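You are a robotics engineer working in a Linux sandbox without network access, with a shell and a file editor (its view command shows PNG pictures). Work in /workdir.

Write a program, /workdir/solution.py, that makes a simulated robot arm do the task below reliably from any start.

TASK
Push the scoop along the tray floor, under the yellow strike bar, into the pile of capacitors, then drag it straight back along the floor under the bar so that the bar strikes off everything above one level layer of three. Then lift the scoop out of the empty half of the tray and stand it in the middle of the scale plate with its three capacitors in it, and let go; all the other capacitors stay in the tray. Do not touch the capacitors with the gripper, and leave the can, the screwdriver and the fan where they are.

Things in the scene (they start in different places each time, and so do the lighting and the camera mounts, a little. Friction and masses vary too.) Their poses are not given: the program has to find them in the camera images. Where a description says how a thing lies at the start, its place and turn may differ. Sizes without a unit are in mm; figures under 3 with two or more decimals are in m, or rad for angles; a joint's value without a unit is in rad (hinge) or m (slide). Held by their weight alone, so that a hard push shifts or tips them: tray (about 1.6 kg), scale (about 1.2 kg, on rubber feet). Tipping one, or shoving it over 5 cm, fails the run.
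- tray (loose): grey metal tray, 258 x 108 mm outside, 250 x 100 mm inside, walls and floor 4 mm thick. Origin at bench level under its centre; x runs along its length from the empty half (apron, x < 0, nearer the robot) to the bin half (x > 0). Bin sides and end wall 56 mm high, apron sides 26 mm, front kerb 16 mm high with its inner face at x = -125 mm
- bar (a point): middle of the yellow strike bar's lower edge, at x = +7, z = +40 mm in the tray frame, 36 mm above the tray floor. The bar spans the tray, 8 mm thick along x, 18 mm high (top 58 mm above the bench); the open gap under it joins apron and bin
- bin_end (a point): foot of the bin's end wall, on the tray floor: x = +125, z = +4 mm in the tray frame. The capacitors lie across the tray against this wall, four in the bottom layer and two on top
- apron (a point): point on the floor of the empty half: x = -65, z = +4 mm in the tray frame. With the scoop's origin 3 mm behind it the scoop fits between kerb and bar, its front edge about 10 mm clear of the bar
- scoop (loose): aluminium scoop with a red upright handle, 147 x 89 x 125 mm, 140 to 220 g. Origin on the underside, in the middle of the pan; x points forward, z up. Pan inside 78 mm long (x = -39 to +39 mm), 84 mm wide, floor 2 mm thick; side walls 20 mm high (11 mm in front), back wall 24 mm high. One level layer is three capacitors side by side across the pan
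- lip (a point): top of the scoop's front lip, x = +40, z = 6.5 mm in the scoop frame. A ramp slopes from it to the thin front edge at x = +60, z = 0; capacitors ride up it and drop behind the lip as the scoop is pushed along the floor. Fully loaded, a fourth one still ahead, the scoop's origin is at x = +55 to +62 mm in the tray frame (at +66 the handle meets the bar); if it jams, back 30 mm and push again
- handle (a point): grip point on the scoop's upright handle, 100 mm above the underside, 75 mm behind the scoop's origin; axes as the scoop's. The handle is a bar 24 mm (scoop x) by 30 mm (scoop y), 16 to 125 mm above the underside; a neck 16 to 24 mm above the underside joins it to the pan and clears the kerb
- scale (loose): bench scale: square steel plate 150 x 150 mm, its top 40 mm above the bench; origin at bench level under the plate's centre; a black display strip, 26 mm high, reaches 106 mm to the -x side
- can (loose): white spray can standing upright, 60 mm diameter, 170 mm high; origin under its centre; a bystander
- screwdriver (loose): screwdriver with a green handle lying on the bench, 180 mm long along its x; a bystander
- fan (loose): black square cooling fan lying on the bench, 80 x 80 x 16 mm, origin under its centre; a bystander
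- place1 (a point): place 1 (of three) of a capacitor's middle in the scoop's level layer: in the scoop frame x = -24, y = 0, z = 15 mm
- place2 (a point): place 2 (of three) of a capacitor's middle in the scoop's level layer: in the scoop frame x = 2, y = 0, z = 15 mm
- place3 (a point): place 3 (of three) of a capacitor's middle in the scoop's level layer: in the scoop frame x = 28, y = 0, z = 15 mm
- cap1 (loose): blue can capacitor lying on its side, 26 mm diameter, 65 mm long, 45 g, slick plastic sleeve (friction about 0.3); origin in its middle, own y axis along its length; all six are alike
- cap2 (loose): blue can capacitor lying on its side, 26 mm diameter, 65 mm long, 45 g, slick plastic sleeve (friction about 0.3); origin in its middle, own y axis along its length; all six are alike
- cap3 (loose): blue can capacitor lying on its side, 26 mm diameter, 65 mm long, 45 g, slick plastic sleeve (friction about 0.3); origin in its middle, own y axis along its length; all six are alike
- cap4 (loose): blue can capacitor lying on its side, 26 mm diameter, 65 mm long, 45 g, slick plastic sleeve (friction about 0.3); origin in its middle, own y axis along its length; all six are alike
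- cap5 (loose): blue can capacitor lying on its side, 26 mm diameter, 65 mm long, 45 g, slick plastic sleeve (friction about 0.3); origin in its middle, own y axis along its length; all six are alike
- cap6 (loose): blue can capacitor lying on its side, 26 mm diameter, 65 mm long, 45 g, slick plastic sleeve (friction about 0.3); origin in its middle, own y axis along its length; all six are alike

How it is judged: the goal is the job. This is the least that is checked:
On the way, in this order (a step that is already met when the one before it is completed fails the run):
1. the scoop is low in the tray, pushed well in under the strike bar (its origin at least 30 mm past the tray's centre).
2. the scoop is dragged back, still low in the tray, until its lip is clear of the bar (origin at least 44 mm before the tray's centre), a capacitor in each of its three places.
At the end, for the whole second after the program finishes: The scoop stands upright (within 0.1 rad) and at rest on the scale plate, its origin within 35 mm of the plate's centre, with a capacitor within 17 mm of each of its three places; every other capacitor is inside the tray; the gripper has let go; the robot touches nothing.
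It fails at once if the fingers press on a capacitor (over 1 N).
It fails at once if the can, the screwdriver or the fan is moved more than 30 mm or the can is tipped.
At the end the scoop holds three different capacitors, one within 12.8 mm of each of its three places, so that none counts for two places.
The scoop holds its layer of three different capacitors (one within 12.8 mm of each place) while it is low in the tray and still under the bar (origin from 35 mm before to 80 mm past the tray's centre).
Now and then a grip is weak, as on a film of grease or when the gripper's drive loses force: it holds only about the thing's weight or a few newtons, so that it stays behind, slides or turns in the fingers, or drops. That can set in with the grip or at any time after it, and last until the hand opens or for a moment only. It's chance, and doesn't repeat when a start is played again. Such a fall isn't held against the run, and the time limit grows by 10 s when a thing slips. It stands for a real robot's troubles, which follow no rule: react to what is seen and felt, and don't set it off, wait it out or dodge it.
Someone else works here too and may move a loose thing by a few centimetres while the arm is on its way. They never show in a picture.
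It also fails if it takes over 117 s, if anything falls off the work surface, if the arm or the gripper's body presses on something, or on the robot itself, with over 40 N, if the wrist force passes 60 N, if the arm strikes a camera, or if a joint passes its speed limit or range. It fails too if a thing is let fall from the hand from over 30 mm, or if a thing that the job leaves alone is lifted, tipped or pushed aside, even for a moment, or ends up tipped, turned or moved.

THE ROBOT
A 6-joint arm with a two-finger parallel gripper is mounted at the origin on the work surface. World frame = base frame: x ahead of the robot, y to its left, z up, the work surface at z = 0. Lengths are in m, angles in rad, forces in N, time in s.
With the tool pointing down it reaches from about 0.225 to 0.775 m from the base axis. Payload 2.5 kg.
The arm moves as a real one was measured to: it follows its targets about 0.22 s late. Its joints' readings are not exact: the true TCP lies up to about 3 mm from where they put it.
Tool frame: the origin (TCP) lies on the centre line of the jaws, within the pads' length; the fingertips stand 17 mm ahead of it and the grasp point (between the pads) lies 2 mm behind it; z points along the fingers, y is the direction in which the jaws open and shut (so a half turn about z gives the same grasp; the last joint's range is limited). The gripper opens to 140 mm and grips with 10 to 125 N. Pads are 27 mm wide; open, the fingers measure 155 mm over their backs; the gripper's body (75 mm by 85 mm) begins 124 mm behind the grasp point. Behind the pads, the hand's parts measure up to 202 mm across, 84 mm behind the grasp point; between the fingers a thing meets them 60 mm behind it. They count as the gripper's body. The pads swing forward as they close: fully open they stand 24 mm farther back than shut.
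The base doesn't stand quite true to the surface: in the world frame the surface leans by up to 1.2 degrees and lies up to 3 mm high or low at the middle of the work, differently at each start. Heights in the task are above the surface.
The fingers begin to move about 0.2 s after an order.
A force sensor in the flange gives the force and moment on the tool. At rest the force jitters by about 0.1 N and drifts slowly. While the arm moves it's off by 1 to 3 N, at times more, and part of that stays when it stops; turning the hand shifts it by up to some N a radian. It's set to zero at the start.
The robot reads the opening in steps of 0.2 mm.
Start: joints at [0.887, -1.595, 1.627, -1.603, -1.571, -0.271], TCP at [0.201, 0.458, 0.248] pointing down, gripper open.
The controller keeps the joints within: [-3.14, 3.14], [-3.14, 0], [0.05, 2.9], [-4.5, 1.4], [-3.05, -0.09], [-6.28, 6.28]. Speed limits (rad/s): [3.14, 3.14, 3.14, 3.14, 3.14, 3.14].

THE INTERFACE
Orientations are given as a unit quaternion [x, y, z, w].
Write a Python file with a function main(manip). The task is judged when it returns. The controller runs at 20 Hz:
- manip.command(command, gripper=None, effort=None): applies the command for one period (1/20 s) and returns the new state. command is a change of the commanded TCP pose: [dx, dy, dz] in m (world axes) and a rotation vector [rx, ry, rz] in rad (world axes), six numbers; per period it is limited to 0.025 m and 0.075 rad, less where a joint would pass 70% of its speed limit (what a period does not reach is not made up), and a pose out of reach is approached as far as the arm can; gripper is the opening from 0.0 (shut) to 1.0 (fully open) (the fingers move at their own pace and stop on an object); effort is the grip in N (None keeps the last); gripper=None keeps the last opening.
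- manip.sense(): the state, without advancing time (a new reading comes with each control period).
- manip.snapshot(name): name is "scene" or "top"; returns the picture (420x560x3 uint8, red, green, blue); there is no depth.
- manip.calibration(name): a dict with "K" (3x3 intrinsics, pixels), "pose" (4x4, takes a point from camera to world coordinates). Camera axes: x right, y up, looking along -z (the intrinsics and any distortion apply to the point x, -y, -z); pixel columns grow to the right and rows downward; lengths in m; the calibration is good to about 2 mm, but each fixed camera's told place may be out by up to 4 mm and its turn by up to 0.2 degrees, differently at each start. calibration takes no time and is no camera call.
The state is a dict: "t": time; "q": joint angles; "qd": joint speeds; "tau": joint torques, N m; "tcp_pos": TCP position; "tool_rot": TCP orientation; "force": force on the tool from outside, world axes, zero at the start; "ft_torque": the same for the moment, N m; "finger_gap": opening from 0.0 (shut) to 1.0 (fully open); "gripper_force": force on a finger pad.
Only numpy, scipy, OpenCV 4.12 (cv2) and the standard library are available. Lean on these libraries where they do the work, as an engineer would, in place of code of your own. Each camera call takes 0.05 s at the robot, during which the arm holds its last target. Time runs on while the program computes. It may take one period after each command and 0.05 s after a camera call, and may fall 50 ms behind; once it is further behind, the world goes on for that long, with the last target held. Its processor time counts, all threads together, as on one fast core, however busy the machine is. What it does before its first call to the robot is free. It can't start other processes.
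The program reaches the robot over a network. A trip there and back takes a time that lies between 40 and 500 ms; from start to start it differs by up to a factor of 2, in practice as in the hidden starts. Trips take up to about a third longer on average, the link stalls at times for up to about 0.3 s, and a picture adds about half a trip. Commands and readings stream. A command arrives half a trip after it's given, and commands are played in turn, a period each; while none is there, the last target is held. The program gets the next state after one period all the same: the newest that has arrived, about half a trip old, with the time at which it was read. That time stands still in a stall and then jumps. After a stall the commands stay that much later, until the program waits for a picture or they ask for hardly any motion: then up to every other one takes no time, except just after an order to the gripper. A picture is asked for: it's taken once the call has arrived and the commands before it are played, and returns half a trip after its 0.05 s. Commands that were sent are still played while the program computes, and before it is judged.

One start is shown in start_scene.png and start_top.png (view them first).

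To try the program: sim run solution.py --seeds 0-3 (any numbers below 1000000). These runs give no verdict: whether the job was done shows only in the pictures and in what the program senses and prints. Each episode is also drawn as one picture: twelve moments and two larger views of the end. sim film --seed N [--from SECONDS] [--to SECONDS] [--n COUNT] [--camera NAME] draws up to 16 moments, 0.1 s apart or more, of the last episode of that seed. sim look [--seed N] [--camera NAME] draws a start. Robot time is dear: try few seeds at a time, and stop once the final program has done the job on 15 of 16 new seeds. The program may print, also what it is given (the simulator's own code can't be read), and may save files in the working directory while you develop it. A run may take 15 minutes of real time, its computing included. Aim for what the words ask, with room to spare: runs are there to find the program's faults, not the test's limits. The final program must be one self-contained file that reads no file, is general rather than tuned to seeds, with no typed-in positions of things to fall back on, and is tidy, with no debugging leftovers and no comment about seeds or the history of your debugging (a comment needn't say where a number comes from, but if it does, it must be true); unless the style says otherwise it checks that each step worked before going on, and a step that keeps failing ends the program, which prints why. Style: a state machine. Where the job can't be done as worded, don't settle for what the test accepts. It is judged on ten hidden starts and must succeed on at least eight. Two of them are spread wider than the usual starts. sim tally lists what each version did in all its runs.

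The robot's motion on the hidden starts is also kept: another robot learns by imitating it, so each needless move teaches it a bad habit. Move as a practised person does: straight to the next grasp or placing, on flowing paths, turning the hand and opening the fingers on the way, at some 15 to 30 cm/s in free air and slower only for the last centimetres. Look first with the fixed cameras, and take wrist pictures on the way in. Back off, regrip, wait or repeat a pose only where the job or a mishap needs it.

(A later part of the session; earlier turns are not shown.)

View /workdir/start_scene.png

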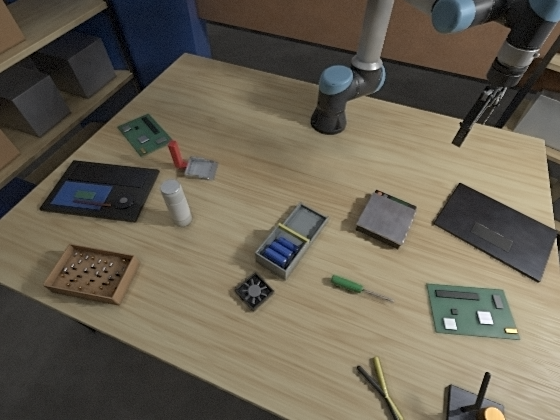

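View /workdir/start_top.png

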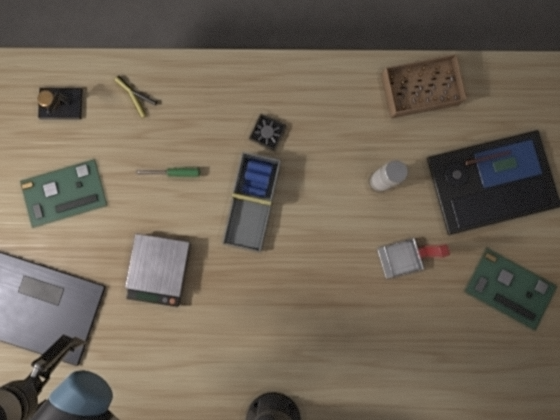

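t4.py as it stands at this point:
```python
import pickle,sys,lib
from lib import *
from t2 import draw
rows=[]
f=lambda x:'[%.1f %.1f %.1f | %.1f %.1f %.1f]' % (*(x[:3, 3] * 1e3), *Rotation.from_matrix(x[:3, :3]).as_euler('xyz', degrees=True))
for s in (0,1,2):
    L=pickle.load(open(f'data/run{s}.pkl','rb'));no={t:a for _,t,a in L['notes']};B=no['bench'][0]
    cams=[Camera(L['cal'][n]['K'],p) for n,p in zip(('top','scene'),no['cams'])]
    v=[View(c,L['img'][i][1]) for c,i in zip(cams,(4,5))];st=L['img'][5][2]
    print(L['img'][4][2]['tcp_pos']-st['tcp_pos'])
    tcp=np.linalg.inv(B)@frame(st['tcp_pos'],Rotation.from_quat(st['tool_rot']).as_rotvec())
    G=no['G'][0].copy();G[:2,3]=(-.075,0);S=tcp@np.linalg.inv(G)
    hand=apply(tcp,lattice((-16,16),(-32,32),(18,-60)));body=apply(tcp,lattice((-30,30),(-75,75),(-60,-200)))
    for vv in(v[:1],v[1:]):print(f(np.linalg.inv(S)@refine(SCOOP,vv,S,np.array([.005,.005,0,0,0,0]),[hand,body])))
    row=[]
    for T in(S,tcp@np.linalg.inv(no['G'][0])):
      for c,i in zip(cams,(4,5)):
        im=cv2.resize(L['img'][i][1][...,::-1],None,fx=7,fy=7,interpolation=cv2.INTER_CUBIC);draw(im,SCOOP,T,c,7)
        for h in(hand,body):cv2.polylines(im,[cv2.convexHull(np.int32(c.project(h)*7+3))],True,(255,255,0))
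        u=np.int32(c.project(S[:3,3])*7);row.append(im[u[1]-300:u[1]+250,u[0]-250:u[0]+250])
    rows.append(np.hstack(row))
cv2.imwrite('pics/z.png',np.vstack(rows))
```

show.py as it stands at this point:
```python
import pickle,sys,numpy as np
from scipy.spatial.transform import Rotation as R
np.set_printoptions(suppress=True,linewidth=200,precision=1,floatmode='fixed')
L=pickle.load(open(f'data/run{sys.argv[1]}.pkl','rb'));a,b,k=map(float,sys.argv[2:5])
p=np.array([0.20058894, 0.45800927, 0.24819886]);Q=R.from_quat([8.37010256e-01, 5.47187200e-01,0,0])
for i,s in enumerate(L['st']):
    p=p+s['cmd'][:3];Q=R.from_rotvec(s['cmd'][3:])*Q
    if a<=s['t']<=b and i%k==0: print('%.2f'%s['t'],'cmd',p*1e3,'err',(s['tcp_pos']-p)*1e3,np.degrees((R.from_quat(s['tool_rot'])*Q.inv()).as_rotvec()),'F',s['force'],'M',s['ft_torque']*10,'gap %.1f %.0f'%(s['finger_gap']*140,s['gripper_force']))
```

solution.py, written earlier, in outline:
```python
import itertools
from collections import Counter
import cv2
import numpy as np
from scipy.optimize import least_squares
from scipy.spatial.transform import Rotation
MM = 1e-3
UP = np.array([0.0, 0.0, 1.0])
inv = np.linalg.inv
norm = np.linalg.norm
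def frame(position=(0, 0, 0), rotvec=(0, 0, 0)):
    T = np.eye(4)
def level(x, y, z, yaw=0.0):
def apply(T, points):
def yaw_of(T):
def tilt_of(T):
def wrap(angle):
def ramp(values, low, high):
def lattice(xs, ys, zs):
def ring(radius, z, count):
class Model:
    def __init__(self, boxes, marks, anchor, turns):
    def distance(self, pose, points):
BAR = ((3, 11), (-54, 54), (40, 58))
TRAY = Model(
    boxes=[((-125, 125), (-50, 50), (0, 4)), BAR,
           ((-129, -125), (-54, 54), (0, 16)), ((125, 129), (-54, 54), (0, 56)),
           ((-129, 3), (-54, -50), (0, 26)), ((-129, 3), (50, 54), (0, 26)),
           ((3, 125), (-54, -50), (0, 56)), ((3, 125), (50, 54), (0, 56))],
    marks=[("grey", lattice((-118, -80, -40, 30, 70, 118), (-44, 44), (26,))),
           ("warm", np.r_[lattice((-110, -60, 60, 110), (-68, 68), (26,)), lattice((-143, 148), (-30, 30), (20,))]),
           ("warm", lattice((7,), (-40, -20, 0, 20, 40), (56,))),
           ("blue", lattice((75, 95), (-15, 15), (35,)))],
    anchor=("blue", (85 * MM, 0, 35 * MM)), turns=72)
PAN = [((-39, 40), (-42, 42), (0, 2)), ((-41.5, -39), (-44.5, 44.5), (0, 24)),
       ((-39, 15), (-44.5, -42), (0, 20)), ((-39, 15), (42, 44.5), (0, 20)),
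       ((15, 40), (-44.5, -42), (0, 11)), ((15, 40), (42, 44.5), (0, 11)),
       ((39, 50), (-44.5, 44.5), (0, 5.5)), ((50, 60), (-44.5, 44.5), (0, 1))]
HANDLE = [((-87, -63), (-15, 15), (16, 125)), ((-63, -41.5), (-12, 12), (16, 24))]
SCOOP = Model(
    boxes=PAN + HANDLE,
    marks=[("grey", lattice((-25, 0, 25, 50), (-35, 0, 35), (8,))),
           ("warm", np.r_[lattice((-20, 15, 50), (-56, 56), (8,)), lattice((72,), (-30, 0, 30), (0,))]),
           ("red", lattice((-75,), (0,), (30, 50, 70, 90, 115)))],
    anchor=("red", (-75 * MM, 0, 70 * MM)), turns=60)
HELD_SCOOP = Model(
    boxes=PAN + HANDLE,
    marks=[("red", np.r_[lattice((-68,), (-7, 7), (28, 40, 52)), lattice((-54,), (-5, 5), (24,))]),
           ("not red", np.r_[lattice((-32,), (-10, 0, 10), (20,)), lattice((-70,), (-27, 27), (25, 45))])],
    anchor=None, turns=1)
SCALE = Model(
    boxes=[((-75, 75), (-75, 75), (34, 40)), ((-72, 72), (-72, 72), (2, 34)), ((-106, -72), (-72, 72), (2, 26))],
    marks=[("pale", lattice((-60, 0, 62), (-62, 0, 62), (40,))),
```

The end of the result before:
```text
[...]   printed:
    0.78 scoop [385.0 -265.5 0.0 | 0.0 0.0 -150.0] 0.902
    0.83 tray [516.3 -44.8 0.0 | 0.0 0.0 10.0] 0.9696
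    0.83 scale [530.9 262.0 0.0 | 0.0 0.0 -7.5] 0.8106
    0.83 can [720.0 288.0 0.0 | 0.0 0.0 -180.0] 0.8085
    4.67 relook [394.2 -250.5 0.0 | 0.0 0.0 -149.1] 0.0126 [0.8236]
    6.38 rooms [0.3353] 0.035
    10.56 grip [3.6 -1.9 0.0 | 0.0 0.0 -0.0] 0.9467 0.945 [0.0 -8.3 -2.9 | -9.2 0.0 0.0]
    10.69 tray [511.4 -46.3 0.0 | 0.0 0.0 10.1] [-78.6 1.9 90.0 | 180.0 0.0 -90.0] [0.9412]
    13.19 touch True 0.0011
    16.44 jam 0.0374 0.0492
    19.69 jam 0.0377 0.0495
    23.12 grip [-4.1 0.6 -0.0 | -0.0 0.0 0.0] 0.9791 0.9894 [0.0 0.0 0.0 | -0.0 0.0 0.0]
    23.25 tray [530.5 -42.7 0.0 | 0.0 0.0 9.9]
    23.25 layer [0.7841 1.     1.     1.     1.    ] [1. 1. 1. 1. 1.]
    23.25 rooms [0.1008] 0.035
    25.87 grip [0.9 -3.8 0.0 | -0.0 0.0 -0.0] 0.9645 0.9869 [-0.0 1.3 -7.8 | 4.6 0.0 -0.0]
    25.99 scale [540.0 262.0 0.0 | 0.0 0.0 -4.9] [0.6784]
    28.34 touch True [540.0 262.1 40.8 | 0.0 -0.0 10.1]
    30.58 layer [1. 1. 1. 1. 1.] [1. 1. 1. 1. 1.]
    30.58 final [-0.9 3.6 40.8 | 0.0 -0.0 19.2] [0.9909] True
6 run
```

```bash
cd /workdir; cat > t4.py <<'E'
import pickle,sys
from solution import *
def over(im,model,T,cam,S):
    c=Camera(cam.K,inv(T)@cam.pose);u=c.project(model.corners);lo=np.int32(u.min(0)*S-4);hi=np.int32(u.max(0)*S+8)
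    w=np.s_[lo[1]:hi[1],lo[0]:hi[0]];px=(np.mgrid[w][::-1].reshape(2,-1).T+.5)/S-.5
    f=cast(model,c.pose[:3,3],c.rays(px))[0].reshape((hi-lo)[::-1])
    e=(f!=np.roll(f,1,0))|(f!=np.roll(f,1,1));im[w][e]=im[w][e]*.5+np.array([0,127,0])
f=lambda x:'[%.1f %.1f %.1f | %.1f %.1f %.1f]' % (*(x[:3, 3] * 1e3), *Rotation.from_matrix(x[:3, :3]).as_euler('xyz', degrees=True))
def load(s):
    L=pickle.load(open(f'data/run{s}.pkl','rb'));no={}
    for _,t,a in L['notes']:no.setdefault(t,[]).append(a)
    B,*P=no['bench'][0];cams={n:Camera(L['cal'][n]['K'],p) for n,p in zip(('top','scene'),P)}
    def get(i):
        n,im,st=L['img'][i];return View(cams[n],im),im,inv(B)@frame(st['tcp_pos'],Rotation.from_quat(st['tool_rot']).as_rotvec())
    return L,no,get
if __name__=='__main__':
  rows=[]
  for s in (3,5,6):
    L,no,get=load(s);G=no['tray'][1][1].copy();G[:2,3]=(-.075,0);row=[]
    for i in(3,4,6,8):
        v,im,tcp=get(i);S=tcp@inv(G)
        im=cv2.resize(im[...,::-1],None,fx=8,fy=8,interpolation=cv2.INTER_CUBIC);over(im,SCOOP,S,v.camera,8)
        u=np.int32(v.camera.project(S[:3,3])*8);row.append(im[u[1]-350:u[1]+250,u[0]-250:u[0]+250])
    rows.append(np.hstack(row))
  cv2.imwrite('pics/z.png',np.vstack(rows))
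E
python3 t4.py
```

View /workdir/pics/z.png

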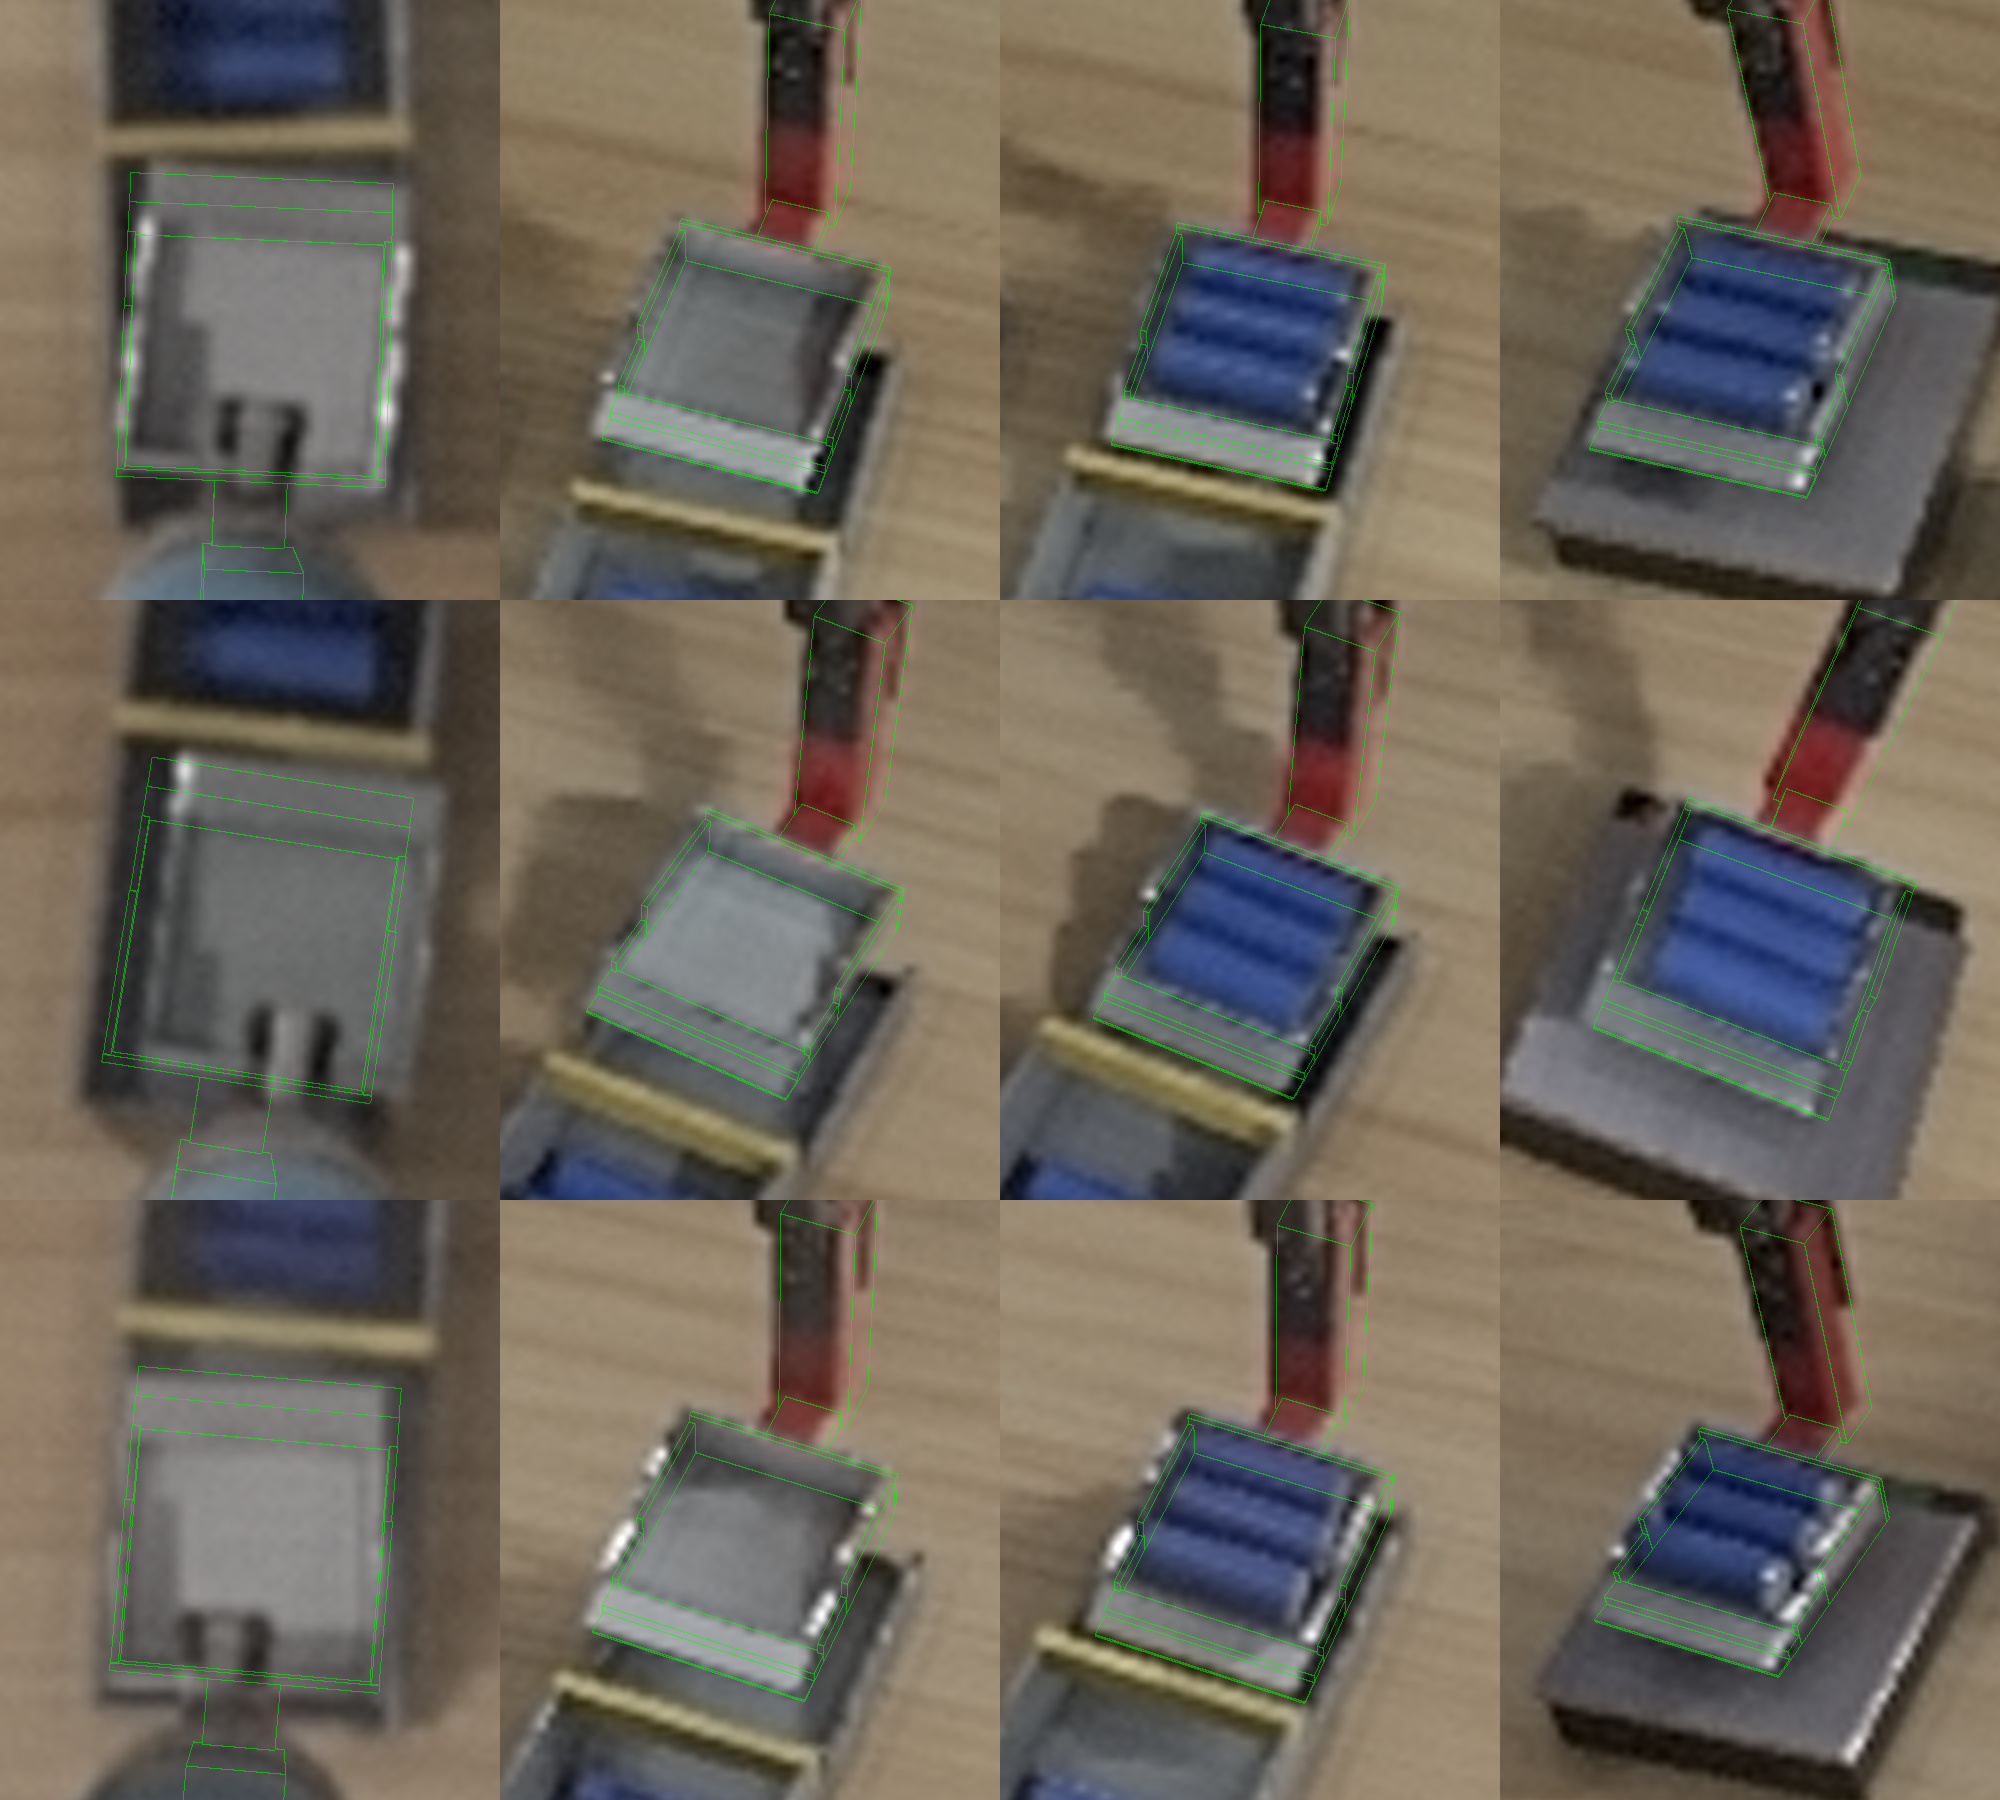

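```bash
cd /workdir; cat > t5.py <<'E'
import pickle,sys,numpy as np,re
from solution import *
for s,t in re.findall(r"seed (\d+):[^\n]*\n[^\n]*scoop was moved \d+ mm at ([\d.]+)",open('run.log').read()):
    t=float(t);L=pickle.load(open(f'data/run{s}.pkl','rb'));S=[a[0] for _,g,a in L['notes'] if g=='scoop'][0]
    st=sorted(L['st']+[i[2] for i in L['img']],key=lambda x:x['t']);T=[x['t'] for x in st];P=np.array([x['tcp_pos'] for x in st])
    p=np.array([np.interp(t,T,c) for c in P.T])
    print(s,t,'tcp',p.round(3),'d origin %.3f xy %.3f handle %.3f'%(norm(p-S[:3,3]),norm((p-S[:3,3])[:2]),norm(p-apply(S,(-.075,0,.1)))),'pic',[round(i[2]['t'],2) for i in L['img'][2:4]])
E
python3 t5.py; python3 show.py 8 3.8 7 2 | cut -c1-150; sim film --seed 8 --from 4.2 --to 5.7 --n 16
```

```text
3 2.2 tcp [0.35  0.364 0.233] d origin 0.311 xy 0.206 handle 0.246 pic [3.41, 8.4]
8 4.4 tcp [ 0.451 -0.214  0.189] d origin 0.206 xy 0.083 handle 0.090 pic [4.67, 10.15]
3.85 cmd [ 452.7 -220.4  194.3] err [-33.9  95.7  25.5] [ 0.0 -0.0 -7.5] F [ 6.9 -1.2 -0.7] M [-0.0 -0.1  0.9] gap 60.0 0
3.95 cmd [ 453.1 -221.6  179.1] err [-24.7  70.9  39.3] [ 0.0 -0.0 -5.5] F [ 7.1 -0.7 -0.2] M [-0.2 -0.2  1.0] gap 60.0 0
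4.06 cmd [ 453.0 -221.7  168.8] err [-15.0  44.3  47.0] [-0.0 -0.0 -3.5] F [ 5.7 -0.3  0.1] M [-0.8 -0.5  1.0] gap 60.0 0
4.16 cmd [ 453.0 -221.7  164.9] err [-8.0 24.5 45.2] [-0.0 -0.0 -1.9] F [ 6.2 -1.2  0.4] M [-1.3 -0.6  1.1] gap 60.0 0
4.26 cmd [ 453.0 -221.7  164.4] err [-3.6 11.7 35.6] [-0.0 -0.0 -1.0] F [ 7.2 -1.1  0.1] M [-1.3 -0.5  1.2] gap 60.0 0
4.78 cmd [ 453.4 -221.0  164.3] err [-0.5 -0.6  1.0] [ 0.0  0.0 -0.1] F [6.6 0.1 0.0] M [-0.0 -0.1  1.2] gap 60.0 0
4.88 cmd [ 455.2 -218.0  162.6] err [-2.2 -3.6  2.2] [ 0.0  0.0 -0.4] F [ 6.5 -0.0  0.3] M [-0.0 -0.1  1.2] gap 60.0 0
4.97 cmd [ 457.5 -214.1  156.5] err [-4.5 -7.6  8.1] [-0.0 -0.0 -0.7] F [6.6 0.1 0.3] M [-0.1 -0.1  1.2] gap 60.0 0
5.08 cmd [ 458.8 -211.8  145.4] err [-5.7 -9.8 19.1] [-0.0 -0.0 -0.9] F [ 6.3 -0.2  0.3] M [-0.2 -0.0  1.2] gap 60.0 0
5.17 cmd [ 459.0 -211.5  131.7] err [-5.5 -9.5 32.5] [-0.0 -0.0 -0.9] F [ 6.6 -0.6  0.4] M [-0.3  0.1  1.2] gap 60.0 0
5.28 cmd [ 458.9 -211.5  117.7] err [-4.1 -7.3 44.8] [-0.0 -0.0 -0.7] F [ 6.3 -0.4  0.3] M [-0.1  0.0  1.1] gap 60.0 0
5.38 cmd [ 458.9 -211.6  104.4] err [-2.4 -4.5 53.3] [-0.0 -0.0 -0.4] F [ 5.8 -0.9  0.1] M [ 0.1 -0.2  1.2] gap 60.0 0
5.47 cmd [ 458.8 -211.6   94.6] err [-0.9 -2.3 54.5] [-0.0 -0.0 -0.2] F [ 7.0 -0.5  0.2] M [ 0.2 -0.3  1.2] gap 60.0 0
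5.58 cmd [ 458.8 -211.6   90.2] err [-0.2 -1.0 47.5] [-0.0 -0.0 -0.1] F [ 6.5 -0.6  0.2] M [ 0.2 -0.2  1.2] gap 60.0 0
5.67 cmd [ 458.8 -211.6   89.4] err [ 0.1 -0.5 35.6] [-0.0 -0.0 -0.0] F [ 5.7 -0.9 -0.5] M [ 0.0 -0.1  1.2] gap 60.0 0
5.78 cmd [ 458.8 -211.6   89.4] err [ 0.2 -0.3 23.0] [ 0.0  0.0 -0.0] F [ 7.1 -0.4  0.3] M [-0.0 -0.1  1.2] gap 60.0 0
5.88 cmd [ 458.8 -211.6   89.4] err [ 0.1 -0.1 12.7] [ 0.0  0.0 -0.0] F [ 6.0 -0.3 -0.2] M [-0.1 -0.2  1.1] gap 60.0 0
5.97 cmd [ 458.8 -211.6   89.4] err [ 0.0 -0.0  6.0] [ 0.0  0.0 -0.0] F [ 7.2 -0.8 -0.3] M [-0.0 -0.1  1.2] gap 60.0 0
6.08 cmd [ 458.8 -211.6   89.4] err [-0.0 -0.0  2.6] [ 0.0  0.0 -0.0] F [ 6.5 -0.9 -0.3] M [-0.0 -0.1  1.2] gap 60.0 0
6.17 cmd [ 458.8 -211.6   89.4] err [-0.0  0.0  1.1] [ 0.0  0.0 -0.0] F [ 7.0 -0.8  0.1] M [-0.1 -0.1  1.3] gap 60.0 0
6.28 cmd [ 458.8 -211.6   89.4] err [-0.0  0.0  0.5] [ 0.0  0.0 -0.0] F [ 6.8 -0.9 -0.2] M [-0.0 -0.1  1.2] gap 37.7 0
6.38 cmd [ 458.8 -211.6   89.4] err [ 0.1 -0.1  0.4] [-0.0 -0.0 -0.0] F [5.7 0.4 4.4] M [1.7 3.8 1.0] gap 23.4 40
6.47 cmd [ 458.8 -211.6   90.3] err [ 0.1 -0.1 -0.6] [-0.0 -0.0  0.0] F [5.9 0.7 5.8] M [2.5 5.0 0.9] gap 23.4 40
6.58 cmd [ 458.8 -211.6   95.9] err [ 0.1 -0.1 -6.2] [-0.0 -0.0  0.0] F [5.8 0.8 5.9] M [2.8 5.4 0.8] gap 23.4 40
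6.67 cmd [ 458.9 -211.5  108.3] err [  0.0  -0.2 -18.6] [-0.0 -0.0  0.0] F [5.8 0.7 6.3] M [3.1 5.7 0.8] gap 23.4 40
6.77 cmd [ 458.9 -211.5  125.3] err [ -0.0  -0.3 -35.6] [-0.0 -0.0 -0.0] F [6.3 0.0 3.8] M [1.0 3.6 0.9] gap 23.4 39
6.88 cmd [ 458.8 -211.0  142.0] err [ -0.0  -0.5 -51.5] [ 0.0  0.0 -0.5] F [ 7.0 -1.0 -2.1] M [ 0.5 -0.7  1.3] gap 23.4 39
6.97 cmd [ 457.6 -209.0  153.6] err [  1.0  -2.4 -59.1] [ 0.0  0.0 -2.7] F [ 6.6 -0.2 -2.4] M [ 0.6 -0.8  1.2] gap 23.4 39
picture: /workdir/pics/part_1_8.png
```

```bash
cd /workdir; python3 - <<'E'
import cv2,numpy as np
im=cv2.imread('pics/part_1_8.png');h,w=im.shape[0]//4,im.shape[1]//4
t=[im[i*h:(i+1)*h,j*w:(j+1)*w] for i in range(4) for j in range(4)]
c=[cv2.resize(x[60:115,95:145],None,fx=6,fy=6,interpolation=cv2.INTER_CUBIC) for x in t[:12]]
for x in c: cv2.line(x,(150,0),(150,330),(0,255,0));cv2.line(x,(0,245),(300,245),(0,255,0))
cv2.imwrite('pics/z.png',np.vstack([np.hstack(c[:6]),np.hstack(c[6:])]))
E
```

View /workdir/pics/z.png

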